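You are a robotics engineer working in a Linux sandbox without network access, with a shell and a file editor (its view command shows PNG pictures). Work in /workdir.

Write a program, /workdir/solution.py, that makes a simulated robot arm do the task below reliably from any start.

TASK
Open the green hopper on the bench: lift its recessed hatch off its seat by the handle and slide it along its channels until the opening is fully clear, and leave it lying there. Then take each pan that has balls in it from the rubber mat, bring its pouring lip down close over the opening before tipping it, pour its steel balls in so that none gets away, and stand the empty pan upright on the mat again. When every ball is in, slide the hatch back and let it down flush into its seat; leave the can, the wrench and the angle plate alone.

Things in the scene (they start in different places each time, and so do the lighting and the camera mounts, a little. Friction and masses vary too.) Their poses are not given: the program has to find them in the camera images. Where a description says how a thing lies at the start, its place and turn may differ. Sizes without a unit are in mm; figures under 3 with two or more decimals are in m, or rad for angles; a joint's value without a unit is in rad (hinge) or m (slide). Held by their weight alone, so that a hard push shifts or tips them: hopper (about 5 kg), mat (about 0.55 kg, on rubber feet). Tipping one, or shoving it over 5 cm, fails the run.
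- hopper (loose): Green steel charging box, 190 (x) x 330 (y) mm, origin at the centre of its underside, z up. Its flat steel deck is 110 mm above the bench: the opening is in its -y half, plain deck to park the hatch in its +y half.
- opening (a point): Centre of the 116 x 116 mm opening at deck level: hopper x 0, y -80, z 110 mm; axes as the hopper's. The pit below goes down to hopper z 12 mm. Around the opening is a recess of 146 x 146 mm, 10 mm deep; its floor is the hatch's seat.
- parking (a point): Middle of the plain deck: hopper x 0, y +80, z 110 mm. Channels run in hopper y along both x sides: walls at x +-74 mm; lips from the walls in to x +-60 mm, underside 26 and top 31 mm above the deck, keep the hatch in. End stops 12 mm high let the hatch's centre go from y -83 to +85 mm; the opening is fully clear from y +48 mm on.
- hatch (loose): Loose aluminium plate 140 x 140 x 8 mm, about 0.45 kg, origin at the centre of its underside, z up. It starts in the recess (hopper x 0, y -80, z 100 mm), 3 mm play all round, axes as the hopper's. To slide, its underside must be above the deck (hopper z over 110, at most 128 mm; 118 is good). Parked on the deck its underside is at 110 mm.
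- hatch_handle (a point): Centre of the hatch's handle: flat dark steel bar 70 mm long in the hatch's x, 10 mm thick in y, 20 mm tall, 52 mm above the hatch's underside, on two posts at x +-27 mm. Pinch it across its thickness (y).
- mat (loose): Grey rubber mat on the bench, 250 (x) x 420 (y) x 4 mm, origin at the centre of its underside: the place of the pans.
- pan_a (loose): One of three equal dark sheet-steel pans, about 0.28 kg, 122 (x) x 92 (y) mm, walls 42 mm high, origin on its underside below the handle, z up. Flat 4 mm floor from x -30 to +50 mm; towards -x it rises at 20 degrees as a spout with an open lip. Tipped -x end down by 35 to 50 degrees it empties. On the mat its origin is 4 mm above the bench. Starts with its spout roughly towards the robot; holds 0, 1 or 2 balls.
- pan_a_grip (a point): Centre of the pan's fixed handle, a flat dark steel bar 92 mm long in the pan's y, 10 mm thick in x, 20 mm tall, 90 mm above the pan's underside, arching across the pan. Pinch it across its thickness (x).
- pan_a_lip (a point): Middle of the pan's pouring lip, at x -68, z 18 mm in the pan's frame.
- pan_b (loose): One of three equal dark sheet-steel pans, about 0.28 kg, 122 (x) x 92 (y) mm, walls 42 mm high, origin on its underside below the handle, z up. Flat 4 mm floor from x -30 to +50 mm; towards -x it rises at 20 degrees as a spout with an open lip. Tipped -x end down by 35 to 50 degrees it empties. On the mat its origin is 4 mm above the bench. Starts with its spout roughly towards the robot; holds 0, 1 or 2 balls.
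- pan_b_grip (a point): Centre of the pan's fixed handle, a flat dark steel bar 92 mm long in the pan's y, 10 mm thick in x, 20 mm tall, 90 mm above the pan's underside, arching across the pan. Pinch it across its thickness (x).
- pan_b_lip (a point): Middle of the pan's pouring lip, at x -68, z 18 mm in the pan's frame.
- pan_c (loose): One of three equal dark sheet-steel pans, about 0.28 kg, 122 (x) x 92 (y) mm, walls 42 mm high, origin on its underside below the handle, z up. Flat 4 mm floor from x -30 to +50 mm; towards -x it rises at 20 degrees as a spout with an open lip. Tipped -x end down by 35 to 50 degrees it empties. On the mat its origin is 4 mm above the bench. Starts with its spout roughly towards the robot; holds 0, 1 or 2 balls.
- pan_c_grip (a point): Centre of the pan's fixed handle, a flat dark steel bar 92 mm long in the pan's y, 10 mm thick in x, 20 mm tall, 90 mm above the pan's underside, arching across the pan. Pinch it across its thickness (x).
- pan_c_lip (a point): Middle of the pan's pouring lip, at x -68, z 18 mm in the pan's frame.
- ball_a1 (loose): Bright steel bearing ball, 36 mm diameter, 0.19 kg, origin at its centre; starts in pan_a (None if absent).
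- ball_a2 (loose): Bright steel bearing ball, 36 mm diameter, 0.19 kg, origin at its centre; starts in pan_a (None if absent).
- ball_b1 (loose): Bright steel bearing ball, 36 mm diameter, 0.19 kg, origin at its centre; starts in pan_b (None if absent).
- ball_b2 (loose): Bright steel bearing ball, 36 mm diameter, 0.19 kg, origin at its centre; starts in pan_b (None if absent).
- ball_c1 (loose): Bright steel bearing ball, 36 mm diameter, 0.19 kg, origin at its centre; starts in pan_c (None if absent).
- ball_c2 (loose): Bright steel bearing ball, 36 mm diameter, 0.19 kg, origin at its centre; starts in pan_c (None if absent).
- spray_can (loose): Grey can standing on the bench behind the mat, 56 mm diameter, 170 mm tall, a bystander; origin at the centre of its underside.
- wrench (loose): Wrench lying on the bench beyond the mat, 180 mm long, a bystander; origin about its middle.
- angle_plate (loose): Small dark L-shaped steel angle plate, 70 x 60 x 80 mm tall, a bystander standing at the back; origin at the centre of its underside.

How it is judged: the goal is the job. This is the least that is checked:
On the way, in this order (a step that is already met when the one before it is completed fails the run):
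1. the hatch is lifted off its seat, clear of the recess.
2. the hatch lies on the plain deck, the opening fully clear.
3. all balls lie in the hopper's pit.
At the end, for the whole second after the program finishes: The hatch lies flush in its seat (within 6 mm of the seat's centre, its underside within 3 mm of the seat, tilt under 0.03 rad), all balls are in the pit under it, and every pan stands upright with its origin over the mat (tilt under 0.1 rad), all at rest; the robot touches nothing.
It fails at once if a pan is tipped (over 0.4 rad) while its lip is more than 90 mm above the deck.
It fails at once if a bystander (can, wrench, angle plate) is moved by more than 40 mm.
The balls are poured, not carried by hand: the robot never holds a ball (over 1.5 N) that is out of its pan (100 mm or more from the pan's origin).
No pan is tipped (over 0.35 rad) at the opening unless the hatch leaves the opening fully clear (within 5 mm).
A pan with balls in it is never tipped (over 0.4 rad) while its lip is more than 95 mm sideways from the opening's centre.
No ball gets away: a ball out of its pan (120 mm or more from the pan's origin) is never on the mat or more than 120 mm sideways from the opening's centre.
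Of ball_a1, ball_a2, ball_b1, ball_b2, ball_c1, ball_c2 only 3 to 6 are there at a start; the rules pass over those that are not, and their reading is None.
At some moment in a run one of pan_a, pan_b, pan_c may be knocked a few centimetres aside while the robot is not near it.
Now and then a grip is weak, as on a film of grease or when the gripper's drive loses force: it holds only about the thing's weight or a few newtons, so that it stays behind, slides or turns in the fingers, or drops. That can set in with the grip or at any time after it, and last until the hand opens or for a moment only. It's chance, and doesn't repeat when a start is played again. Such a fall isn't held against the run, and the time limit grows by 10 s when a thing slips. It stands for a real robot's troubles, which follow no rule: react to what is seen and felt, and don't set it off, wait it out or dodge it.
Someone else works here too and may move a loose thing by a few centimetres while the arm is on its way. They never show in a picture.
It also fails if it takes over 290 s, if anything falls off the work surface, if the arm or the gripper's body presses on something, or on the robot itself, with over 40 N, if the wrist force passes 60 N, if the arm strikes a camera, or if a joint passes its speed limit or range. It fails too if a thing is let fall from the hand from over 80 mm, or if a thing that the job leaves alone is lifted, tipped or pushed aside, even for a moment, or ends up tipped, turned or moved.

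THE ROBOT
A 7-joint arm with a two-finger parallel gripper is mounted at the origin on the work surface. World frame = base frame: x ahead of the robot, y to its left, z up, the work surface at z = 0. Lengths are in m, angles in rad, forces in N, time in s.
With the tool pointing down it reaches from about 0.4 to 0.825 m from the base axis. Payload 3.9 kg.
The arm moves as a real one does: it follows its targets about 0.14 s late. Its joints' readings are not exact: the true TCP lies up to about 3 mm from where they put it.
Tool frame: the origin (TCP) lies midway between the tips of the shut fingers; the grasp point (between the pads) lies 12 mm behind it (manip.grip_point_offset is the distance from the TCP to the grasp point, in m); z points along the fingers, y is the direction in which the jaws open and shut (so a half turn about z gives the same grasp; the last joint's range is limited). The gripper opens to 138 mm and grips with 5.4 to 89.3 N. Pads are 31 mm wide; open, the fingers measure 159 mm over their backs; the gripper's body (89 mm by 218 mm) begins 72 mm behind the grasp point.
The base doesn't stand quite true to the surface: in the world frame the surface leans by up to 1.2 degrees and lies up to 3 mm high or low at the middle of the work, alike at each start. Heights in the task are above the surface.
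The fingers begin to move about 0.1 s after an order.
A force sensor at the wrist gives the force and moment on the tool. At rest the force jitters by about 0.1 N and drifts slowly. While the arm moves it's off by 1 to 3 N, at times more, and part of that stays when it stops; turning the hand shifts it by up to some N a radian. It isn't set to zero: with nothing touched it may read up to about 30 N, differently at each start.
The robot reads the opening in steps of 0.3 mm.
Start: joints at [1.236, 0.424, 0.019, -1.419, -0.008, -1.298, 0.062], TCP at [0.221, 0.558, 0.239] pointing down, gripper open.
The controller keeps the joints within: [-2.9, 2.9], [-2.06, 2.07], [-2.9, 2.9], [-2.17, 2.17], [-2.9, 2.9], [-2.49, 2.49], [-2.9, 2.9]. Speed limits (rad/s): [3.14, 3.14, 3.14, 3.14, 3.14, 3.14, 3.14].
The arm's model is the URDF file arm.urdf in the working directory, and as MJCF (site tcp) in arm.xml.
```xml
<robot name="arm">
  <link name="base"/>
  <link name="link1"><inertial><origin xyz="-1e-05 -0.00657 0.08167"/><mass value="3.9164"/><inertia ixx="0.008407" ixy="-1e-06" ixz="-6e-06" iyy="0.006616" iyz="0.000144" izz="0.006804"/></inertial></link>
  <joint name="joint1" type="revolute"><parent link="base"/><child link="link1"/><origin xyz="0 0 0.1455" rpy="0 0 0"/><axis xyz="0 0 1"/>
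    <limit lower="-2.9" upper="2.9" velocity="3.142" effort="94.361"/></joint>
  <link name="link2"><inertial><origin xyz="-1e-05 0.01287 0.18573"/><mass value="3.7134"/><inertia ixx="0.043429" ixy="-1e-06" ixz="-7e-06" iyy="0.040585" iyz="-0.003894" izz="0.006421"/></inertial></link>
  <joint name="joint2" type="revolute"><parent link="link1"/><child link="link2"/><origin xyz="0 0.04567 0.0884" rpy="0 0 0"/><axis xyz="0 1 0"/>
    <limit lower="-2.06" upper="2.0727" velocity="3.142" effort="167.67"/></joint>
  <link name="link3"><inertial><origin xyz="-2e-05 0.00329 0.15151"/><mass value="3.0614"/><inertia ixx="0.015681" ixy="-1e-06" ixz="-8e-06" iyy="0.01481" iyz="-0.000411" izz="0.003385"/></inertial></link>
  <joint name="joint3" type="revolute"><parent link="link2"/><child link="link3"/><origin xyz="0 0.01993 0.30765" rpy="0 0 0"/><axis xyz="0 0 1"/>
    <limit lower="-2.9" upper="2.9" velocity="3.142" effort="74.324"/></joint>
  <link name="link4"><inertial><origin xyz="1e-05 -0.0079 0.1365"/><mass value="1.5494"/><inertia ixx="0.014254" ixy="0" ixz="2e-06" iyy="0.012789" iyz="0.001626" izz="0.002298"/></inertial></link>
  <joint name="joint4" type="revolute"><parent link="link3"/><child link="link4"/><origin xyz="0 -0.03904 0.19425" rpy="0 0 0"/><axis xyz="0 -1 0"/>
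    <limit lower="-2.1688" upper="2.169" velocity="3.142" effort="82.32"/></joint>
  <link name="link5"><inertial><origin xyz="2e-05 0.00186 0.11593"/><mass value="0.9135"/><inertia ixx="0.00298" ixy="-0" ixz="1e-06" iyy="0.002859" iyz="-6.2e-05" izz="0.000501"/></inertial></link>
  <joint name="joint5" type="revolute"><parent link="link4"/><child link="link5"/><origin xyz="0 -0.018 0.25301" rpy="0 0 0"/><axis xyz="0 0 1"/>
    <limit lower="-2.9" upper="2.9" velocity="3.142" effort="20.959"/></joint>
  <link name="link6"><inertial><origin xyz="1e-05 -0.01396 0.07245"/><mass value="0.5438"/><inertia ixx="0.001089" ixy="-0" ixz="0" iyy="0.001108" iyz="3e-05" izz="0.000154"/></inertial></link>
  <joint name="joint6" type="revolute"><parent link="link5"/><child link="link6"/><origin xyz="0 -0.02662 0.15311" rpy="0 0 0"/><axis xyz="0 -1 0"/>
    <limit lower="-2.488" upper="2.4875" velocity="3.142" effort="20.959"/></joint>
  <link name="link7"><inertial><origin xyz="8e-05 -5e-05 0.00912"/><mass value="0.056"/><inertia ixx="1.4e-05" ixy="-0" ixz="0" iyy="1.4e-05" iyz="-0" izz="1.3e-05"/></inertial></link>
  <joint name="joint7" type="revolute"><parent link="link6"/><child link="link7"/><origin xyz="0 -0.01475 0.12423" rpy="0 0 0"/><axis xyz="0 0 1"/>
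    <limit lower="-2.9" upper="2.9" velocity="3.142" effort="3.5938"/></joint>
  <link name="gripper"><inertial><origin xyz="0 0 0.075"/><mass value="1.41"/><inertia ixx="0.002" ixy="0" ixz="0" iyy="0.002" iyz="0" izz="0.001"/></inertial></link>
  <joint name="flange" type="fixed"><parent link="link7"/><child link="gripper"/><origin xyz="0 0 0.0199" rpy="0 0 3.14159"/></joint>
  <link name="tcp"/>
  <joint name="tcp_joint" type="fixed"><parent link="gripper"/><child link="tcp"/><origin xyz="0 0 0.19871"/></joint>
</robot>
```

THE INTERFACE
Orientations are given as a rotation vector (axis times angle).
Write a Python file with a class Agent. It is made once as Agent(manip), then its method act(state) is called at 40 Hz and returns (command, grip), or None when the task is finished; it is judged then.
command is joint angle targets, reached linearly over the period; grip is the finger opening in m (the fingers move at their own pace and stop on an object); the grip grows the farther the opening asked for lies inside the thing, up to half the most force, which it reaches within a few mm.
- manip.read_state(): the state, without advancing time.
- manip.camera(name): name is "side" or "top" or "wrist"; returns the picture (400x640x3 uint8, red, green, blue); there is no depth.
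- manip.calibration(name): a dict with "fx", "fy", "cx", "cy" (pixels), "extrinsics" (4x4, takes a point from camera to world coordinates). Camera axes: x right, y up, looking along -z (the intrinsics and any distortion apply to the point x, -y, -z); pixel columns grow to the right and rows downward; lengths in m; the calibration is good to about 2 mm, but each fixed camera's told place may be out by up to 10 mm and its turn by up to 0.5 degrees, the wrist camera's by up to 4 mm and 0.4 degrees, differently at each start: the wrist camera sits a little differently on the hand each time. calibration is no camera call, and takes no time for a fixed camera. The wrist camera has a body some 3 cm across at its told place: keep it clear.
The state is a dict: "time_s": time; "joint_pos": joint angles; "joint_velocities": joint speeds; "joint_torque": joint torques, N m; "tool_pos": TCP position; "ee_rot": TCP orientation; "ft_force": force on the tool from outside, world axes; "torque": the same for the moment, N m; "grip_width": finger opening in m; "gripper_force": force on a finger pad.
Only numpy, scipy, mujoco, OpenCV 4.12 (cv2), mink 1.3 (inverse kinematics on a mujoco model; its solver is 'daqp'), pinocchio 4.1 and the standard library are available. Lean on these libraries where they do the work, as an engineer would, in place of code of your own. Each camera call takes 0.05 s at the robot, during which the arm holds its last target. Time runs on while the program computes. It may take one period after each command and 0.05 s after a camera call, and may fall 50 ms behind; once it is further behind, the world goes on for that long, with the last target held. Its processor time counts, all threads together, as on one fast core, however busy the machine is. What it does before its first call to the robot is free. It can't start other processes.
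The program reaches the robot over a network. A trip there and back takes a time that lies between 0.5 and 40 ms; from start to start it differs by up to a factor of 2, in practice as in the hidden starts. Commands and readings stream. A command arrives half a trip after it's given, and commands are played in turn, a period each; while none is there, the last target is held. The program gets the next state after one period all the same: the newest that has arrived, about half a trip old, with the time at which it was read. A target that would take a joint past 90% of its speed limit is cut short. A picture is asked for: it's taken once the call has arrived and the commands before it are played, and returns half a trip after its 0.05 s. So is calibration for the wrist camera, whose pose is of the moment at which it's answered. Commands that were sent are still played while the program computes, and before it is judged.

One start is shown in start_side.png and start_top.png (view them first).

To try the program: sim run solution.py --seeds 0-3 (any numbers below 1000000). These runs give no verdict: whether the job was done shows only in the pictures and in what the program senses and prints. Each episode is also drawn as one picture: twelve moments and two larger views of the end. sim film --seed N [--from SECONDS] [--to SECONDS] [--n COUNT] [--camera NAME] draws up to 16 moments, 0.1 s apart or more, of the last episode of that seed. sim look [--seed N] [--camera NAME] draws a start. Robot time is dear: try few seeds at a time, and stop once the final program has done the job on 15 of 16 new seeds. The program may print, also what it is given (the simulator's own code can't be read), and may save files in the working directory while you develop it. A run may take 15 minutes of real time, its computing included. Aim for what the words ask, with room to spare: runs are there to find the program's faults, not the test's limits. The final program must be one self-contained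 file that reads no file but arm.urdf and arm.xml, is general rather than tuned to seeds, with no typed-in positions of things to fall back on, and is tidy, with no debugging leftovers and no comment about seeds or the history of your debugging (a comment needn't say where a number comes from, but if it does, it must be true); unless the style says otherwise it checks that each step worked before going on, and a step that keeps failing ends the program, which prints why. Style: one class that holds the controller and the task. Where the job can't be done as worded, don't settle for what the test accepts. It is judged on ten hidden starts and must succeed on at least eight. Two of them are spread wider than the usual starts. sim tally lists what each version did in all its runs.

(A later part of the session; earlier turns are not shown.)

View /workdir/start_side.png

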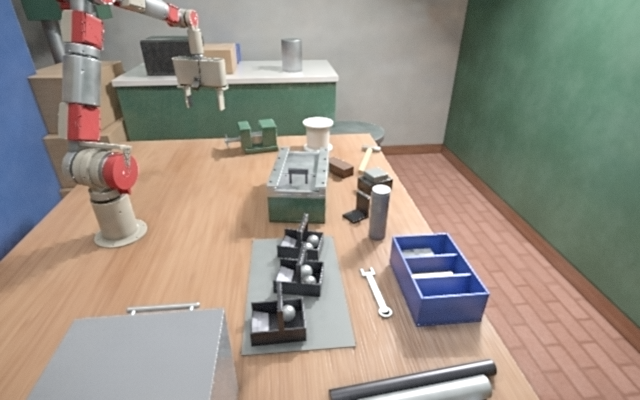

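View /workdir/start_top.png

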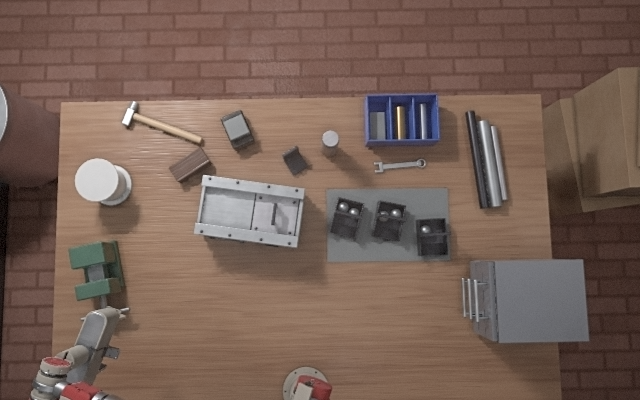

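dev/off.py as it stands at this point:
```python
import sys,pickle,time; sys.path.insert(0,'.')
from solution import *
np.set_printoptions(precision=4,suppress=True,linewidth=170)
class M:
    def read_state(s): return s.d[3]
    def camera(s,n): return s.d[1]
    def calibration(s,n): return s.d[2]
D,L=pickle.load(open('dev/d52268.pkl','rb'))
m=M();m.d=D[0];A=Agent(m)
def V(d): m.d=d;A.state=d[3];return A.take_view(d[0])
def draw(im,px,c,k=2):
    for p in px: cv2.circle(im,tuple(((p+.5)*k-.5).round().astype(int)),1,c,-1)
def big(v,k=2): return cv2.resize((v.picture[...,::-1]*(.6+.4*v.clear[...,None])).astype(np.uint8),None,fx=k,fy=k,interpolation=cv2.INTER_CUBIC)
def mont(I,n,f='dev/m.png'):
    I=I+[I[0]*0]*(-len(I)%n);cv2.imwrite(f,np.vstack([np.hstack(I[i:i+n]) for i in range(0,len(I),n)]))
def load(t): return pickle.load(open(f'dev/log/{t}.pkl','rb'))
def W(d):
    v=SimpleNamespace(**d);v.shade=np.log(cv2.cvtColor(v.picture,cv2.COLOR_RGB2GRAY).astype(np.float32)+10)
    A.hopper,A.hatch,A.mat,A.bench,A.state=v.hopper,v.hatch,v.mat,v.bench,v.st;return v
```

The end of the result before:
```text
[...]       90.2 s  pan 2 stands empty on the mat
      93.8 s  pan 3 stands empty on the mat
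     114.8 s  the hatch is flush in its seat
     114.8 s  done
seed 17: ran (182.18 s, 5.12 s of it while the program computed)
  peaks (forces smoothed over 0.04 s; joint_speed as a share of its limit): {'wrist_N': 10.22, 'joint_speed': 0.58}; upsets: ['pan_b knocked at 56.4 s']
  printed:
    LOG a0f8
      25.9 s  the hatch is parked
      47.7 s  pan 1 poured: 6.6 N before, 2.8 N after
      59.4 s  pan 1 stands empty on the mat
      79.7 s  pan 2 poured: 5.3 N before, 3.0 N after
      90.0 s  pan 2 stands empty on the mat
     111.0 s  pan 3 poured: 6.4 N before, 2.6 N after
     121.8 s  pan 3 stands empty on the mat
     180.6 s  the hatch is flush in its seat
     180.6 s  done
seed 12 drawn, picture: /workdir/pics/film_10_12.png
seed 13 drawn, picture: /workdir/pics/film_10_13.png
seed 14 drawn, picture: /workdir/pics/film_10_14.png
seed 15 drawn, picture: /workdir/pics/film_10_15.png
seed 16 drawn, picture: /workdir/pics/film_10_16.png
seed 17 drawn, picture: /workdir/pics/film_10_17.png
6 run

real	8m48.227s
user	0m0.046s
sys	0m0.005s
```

```bash
cd /workdir; sed -n 14,50p dev/log/fbb8.txt; tail -42 dev/log/a0f8.txt; grep -h cal dev/log/*.txt; cat > dev/pv.py <<'E'
from off import *
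import glob
I=[]
for t in sys.argv[1:]:
  T,Vs=load(t)
  for i,d in enumerate(Vs):
    if d['name']=='wrist' and d['fit']:
        v=W(d);im=big(v,1);p,s=v.fit[0];draw(im,A.project(v,p,A.pan_outline(v,p,.012)[0]),(0,255,0),1)
        im=cv2.getRectSubPix(im,(190,170),tuple(A.project(v,p,[-.007,0,.04])));cv2.putText(im,'%s %d %.2f %.2f'%(t,i,s,d.get('ball',0)),(2,12),0,.45,(0,255,255),1);I.append(im)
mont(I[:100],10)
E
python3 dev/pv.py fbb8 febe 48a3 a0f8
```

View /workdir/dev/m.png

```text
  22.5 v8 hopper True [-0.  -0.  -0.   0.   0.  -2.1]
  22.5 v8 hatch True [  0.3  80.7 119.   -0.3  -0.2   1.7]
  23.8 v8 touch True [ 0.1  0.   8.3 -0.4  0.1 -0.4]
  26.2 v9 hopper True [-0.4  1.7 -0.   0.   0.   6.9]
  26.2 v9 hatch True [  0.8  80.  110.6   1.1  -0.   -0.8]
  26.2 v9 ## the hatch is parked
  28.7 v10 pan wrist [0.6, 0.47] [ 1.  -5.3  0.  -0.   0.  33.4]
  28.7 v10 ball 0.55
  30.1 v11 pan wrist [0.52, 0.47] [  1.    0.9   0.   -0.    0.  -33.3]
  30.1 v11 ball 0.56
  31.5 v12 pan wrist [0.53, 0.41] [ 0.2  9.  -0.   0.   0.  -3.2]
  31.5 v12 ## the handle has moved
  32.8 v13 pan wrist [0.54, 0.36] [ 0.6 -2.4 -0.  -0.  -0.  -2.6]
  34.8 v14 pan wrist [0.51, 0.36] [-0.2  3.2 -0.  -0.   0.  -2.2]
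  38.0 v14 weight 7.25 [-0.1  0.  -7.3]
  41.9 v15 hopper True [ 1.3 -2.5 -0.   0.  -0.  -2. ]
  41.9 v15 hatch True [  2.   79.4 110.6   1.1  -0.   20.5]
  49.0 v15 weight 3.43 [-0.3 -0.6 -3.4]
  49.0 v15 ## pan 1 poured: 7.3 N before, 3.4 N after
  49.0 v16 pan top [0.63, 0.6, 0.56, 0.46, 0.44, 0.44, 0.43, 0.39] [ -25.1 -140.4   -0.    -0.    -0.   -36.8]
  49.0 v16 ## pan 3 has moved by 13 mm
  55.5 v16 touch True [ 0.1 -0.1  7.9  0.2  0.1  0. ]
  58.0 v17 pan wrist [0.63, 0.48] [ -1.4 -10.9   0.   -0.    0.   18.5]
  58.0 v17 ball 0.30
  59.3 v18 pan wrist [0.52, 0.47] [ 0.7  0.8 -0.   0.  -0.  -4.6]
  59.3 v18 ball 0.22
  59.3 v18 ## pan 1 stands empty on the mat
  61.5 v19 pan wrist [0.64, 0.36] [-0.2 -3.3 -0.   0.   0.  21.1]
  61.5 v19 ball 0.54
  62.9 v20 pan wrist [0.54, 0.38] [ 0.4  0.1 -0.   0.   0.  -8.9]
  62.9 v20 ball 0.66
  64.4 v21 pan wrist [0.51, 0.37] [-3.7  8.6 -0.  -0.  -0.   5. ]
  64.4 v21 ## the handle has moved
  65.7 v22 pan wrist [0.54, 0.37] [ 4.   1.2 -0.   0.   0.   0.7]
  67.7 v23 pan wrist [0.54, 0.35] [ 0.2  0.1 -0.  -0.  -0.   6.2]
  70.9 v23 weight 7.36 [ 0.1 -0.2 -7.3]
  74.5 v24 hopper True [ 0.5 -0.4 -0.   0.  -0.  -0.9]
 149.3 v42 weight 5.16 [-0.  -0.1 -5.1]
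 149.3 v43 hopper True [ 0.3  0.3 -0.   0.   0.  -0.7]
 149.3 v43 hatch True [  1.9 -79.9 120.3   1.   -2.4   7. ]
 150.1 v43 weight 5.23 [-0.   0.2 -5.3]
 150.1 v44 hopper True [-0.2  0.3 -0.   0.   0.  -0.1]
 150.1 v44 hatch True [ -1.1 -81.9 119.1  -0.2  -0.3  -4.1]
 150.9 v44 weight 5.09 [-0.1  0.  -5.1]
 150.9 v45 hopper True [-0.  -0.1 -0.  -0.   0.  -0.8]
 150.9 v45 hatch True [ -1.9 -80.1 119.1  -0.6   0.7   2.7]
 153.1 v45 touch True [ 0.2  0.2 15.6 -0.6  0.1  0.9]
 155.4 v46 hopper True [-0.5 -0.3 -0.  -0.   0.   1.5]
 155.4 v46 hatch True [ -0.8 -78.7 103.8 -20.9   0.1  -0.6]
 156.7 v47 hopper True [ 0.8 -0.9 -0.  -0.   0.   0.6]
 156.7 v47 hatch True [ -0.7 -76.9 103.7 -20.9   0.1   2.8]
 158.7 v48 hopper True [-0.2  0.8 -0.  -0.   0.  -0.5]
 158.7 v48 hatch True [ -0.7 -78.3 103.7 -20.9   0.1   3.2]
 162.0 v48 weight 4.99 [-0.1 -0.  -5. ]
 162.7 v48 weight 4.95 [-0.  0. -5.]
 162.7 v49 hopper True [ 0.1 -0.1 -0.  -0.   0.   1.3]
 162.7 v49 hatch True [  0.2 -80.1 119.3   0.7  -0.2  -0.8]
 164.8 v49 touch True [ 0.  -0.1 15.3 -0.1  0.3 -0.1]
 167.2 v50 hopper True [-0.7  0.2 -0.  -0.   0.  -0.3]
 167.2 v50 hatch True [ -0.4 -80.1 104.  -78.4  -0.5  -0.1]
 168.5 v51 hopper True [ 0.3  0.3 -0.  -0.   0.   3.2]
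 168.5 v51 hatch True [ -0.  -79.5 103.9 -78.4  -0.3   5.5]
 170.4 v52 hopper True [ 0.4 -0.6 -0.  -0.   0.  -4.7]
 170.4 v52 hatch True [  0.3 -79.3 103.9 -78.4   0.   13.8]
 173.8 v52 weight 5.10 [-0.1  0.1 -5.1]
 174.5 v52 weight 4.86 [ 0.   0.1 -4.7]
 174.5 v53 hopper True [-0.7  0.  -0.   0.   0.   1.2]
 174.5 v53 hatch True [  2.9 -80.1 120.8   1.6  -3.7   8.7]
 175.3 v53 weight 4.96 [-0.1  0.1 -4.9]
 175.3 v54 hopper True [ 0.6  0.6 -0.  -0.   0.  -1. ]
 175.3 v54 hatch True [ -2.5 -81.2 119.    0.2   0.3  -3.6]
 176.1 v54 weight 4.76 [-0.1 -0.  -4.6]
 176.1 v55 hopper True [ 0.3  0.3 -0.   0.   0.  -1.8]
 176.1 v55 hatch True [ -1.1 -80.8 120.5  -0.4   0.6   2.6]
 178.2 v55 touch True [ 0.1 -0.1 15.  -0.3  0.3 -0.1]
 180.6 v56 hopper True [-0.7 -0.5 -0.  -0.   0.   2.2]
 180.6 v56 hatch True [ -0.7 -79.  102.8 -54.9   0.3  -1.4]
 180.6 v56 ## the hatch is flush in its seat
 180.6 v56 ## done
   9.0 v3 cal [8, 6, 5, 7] [  0.1  -0.   -6.6  -6.4 -13.1  -0. ] [-0.8  1.1  0.2  3.1 -6.6  0. ]
   8.5 v3 cal [8, 6, 5, 7] [ 0.   0.   0.4 -4.5  2.5 -0. ] [  1.1  -1.2  -0.2   5.4 -11.7  -1.3]
   8.5 v3 cal [8, 6, 6, 7] [  0.6  -0.1 -17.9  -6.  -35.   -0. ] [-1.5  1.2 -0.  -2.3  5.4 -0.2]
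   9.1 v3 cal [8, 6, 6, 7] [  0.1  -0.   -7.6  -5.1 -14.2  -0. ] [-1.5 -0.3 -0.3  2.9 -5.4 -0.8]
   8.6 v3 cal [8, 6, 6, 7] [  0.1   0.   -7.8   2.5 -10.6  -0. ] [ 2.7 -0.9 -1.3 -0.5  6.3  6.6]
   8.7 v3 cal [8, 6, 5, 7] [ 0.  -0.  -4.  -2.2 -4.7 -0. ] [-1.  -2.1 -1.3  2.8 -9.6  0.4]
   8.8 v3 cal [8, 6, 6, 7] [  0.1   0.   -9.5   2.4 -10.5   0. ] [-0.8  1.4 -0.2  1.9 -4.5  3.6]
```

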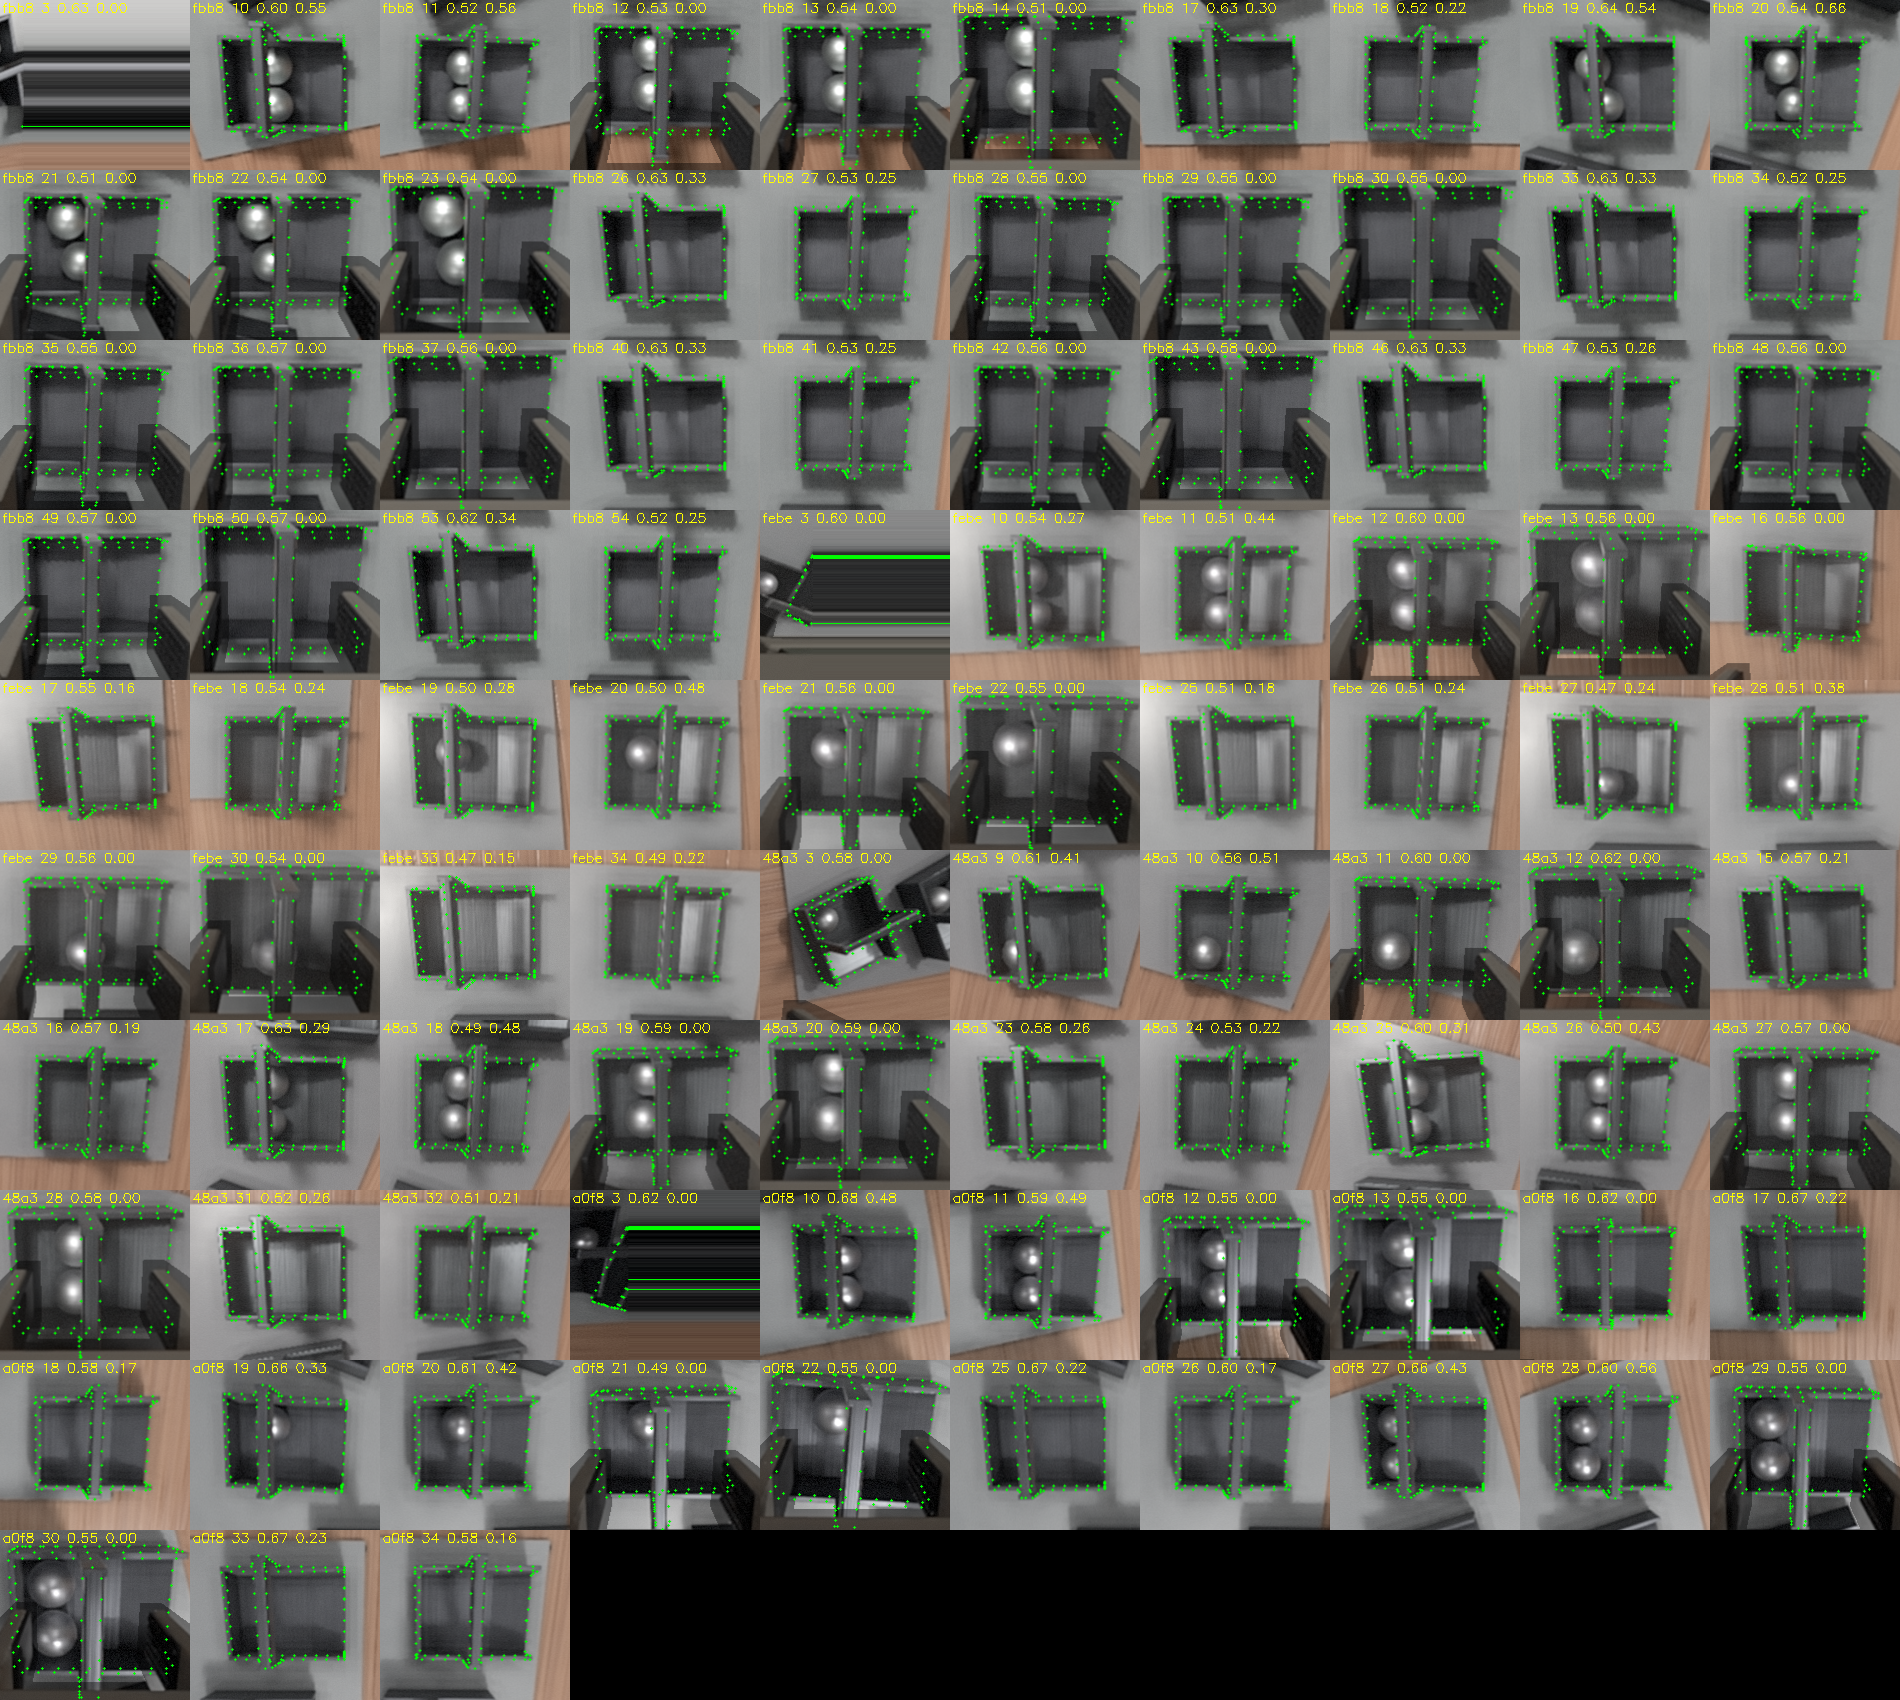

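```bash
cd /workdir; grep cal dev/log/*.txt; head -22 dev/log/a0f8.txt; cat > dev/dv.py <<'E'
from off import *
I=[]
for a in sys.argv[1:]:
    t,i=a.split(':');T,Vs=load(t);v=W(Vs[int(i)]);H=Vs[5]['hopper'];im=big(v,2)
    for z,c in((.1425,(0,0,255)),):
        d,s=A.find_dots(v,H@pose(z=z),(.11,.18));draw(im,A.project(v,H,np.c_[d.real,d.imag,d.real*0+z]),c)
    I.append(cv2.getRectSubPix(im,(900,620),(float(np.clip(A.project(v,H,[0,0,.14])[0]*2,450,830)),310)))
mont(I,2)
E
python3 dev/dv.py 5853:1 5853:2 5853:3 a0f8:4 a0f8:53 a0f8:56
```

View /workdir/dev/m.png

```text
dev/log/1fd7.txt:   9.0 v3 cal [8, 6, 5, 7] [  0.1  -0.   -6.6  -6.4 -13.1  -0. ] [-0.8  1.1  0.2  3.1 -6.6  0. ]
dev/log/48a3.txt:   8.5 v3 cal [8, 6, 5, 7] [ 0.   0.   0.4 -4.5  2.5 -0. ] [  1.1  -1.2  -0.2   5.4 -11.7  -1.3]
dev/log/5853.txt:   8.5 v3 cal [8, 6, 6, 7] [  0.6  -0.1 -17.9  -6.  -35.   -0. ] [-1.5  1.2 -0.  -2.3  5.4 -0.2]
dev/log/7355.txt:   9.1 v3 cal [8, 6, 6, 7] [  0.1  -0.   -7.6  -5.1 -14.2  -0. ] [-1.5 -0.3 -0.3  2.9 -5.4 -0.8]
dev/log/a0f8.txt:   8.6 v3 cal [8, 6, 6, 7] [  0.1   0.   -7.8   2.5 -10.6  -0. ] [ 2.7 -0.9 -1.3 -0.5  6.3  6.6]
dev/log/fbb8.txt:   8.7 v3 cal [8, 6, 5, 7] [ 0.  -0.  -4.  -2.2 -4.7 -0. ] [-1.  -2.1 -1.3  2.8 -9.6  0.4]
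dev/log/febe.txt:   8.8 v3 cal [8, 6, 6, 7] [  0.1   0.   -9.5   2.4 -10.5   0. ] [-0.8  1.4 -0.2  1.9 -4.5  3.6]
   8.6 v3 cal [8, 6, 6, 7] [  0.1   0.   -7.8   2.5 -10.6  -0. ] [ 2.7 -0.9 -1.3 -0.5  6.3  6.6]
   8.6 v3 pan top [0.62, 0.6, 0.59, 0.49, 0.45, 0.44, 0.42, 0.41] [ -42.  -131.     0.    -0.    -0.  -316.4]
  10.7 v4 hopper True [-0.2 -0.1 -0.  -0.   0.  -0.7]
  10.7 v4 hatch True [ -0.8 -79.5 102.9  -6.    0.   -0.8]
  12.0 v5 hopper True [ 0.3 -1.1 -0.  -0.   0.   0.7]
  12.0 v5 hatch True [ -0.5 -78.2 102.9  -6.    0.   -3.2]
  13.9 v6 hopper True [-0.5  0.7 -0.  -0.   0.   0.6]
  13.9 v6 hatch True [ -0.5 -79.3 102.9  -6.    0.    1.6]
  17.3 v6 weight 4.94 [ 0.1  0.1 -4.9]
  21.5 v6 weight 4.77 [ 0.1 -0.  -4.8]
  21.5 v7 hopper True [-0.   1.1 -0.   0.   0.  -1.7]
  21.5 v7 hatch True [  0.2  78.5 119.   -0.4  -0.2   1.5]
  22.3 v7 weight 4.84 [ 0.1 -0.1 -4.8]
  22.3 v8 hopper True [-0.1 -0.  -0.   0.   0.  -0.3]
  22.3 v8 hatch True [  0.1  80.1 119.   -0.4  -0.2  -1.4]
  23.5 v8 touch True [ 0.2  0.3  7.4 -0.6  0.2  0. ]
  25.9 v9 hopper True [-0.6  2.7 -0.  -0.  -0.   4.5]
  25.9 v9 hatch True [  0.5  80.3 109.7  -2.1   0.    0.5]
  25.9 v9 ## the hatch is parked
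  28.5 v10 pan wrist [0.68, 0.38] [  0.8   0.3   0.    0.   -0.  -17.5]
  28.5 v10 ball 0.48
  29.9 v11 pan wrist [0.59, 0.41] [ -0.1   0.1   0.    0.    0.  -12. ]
```

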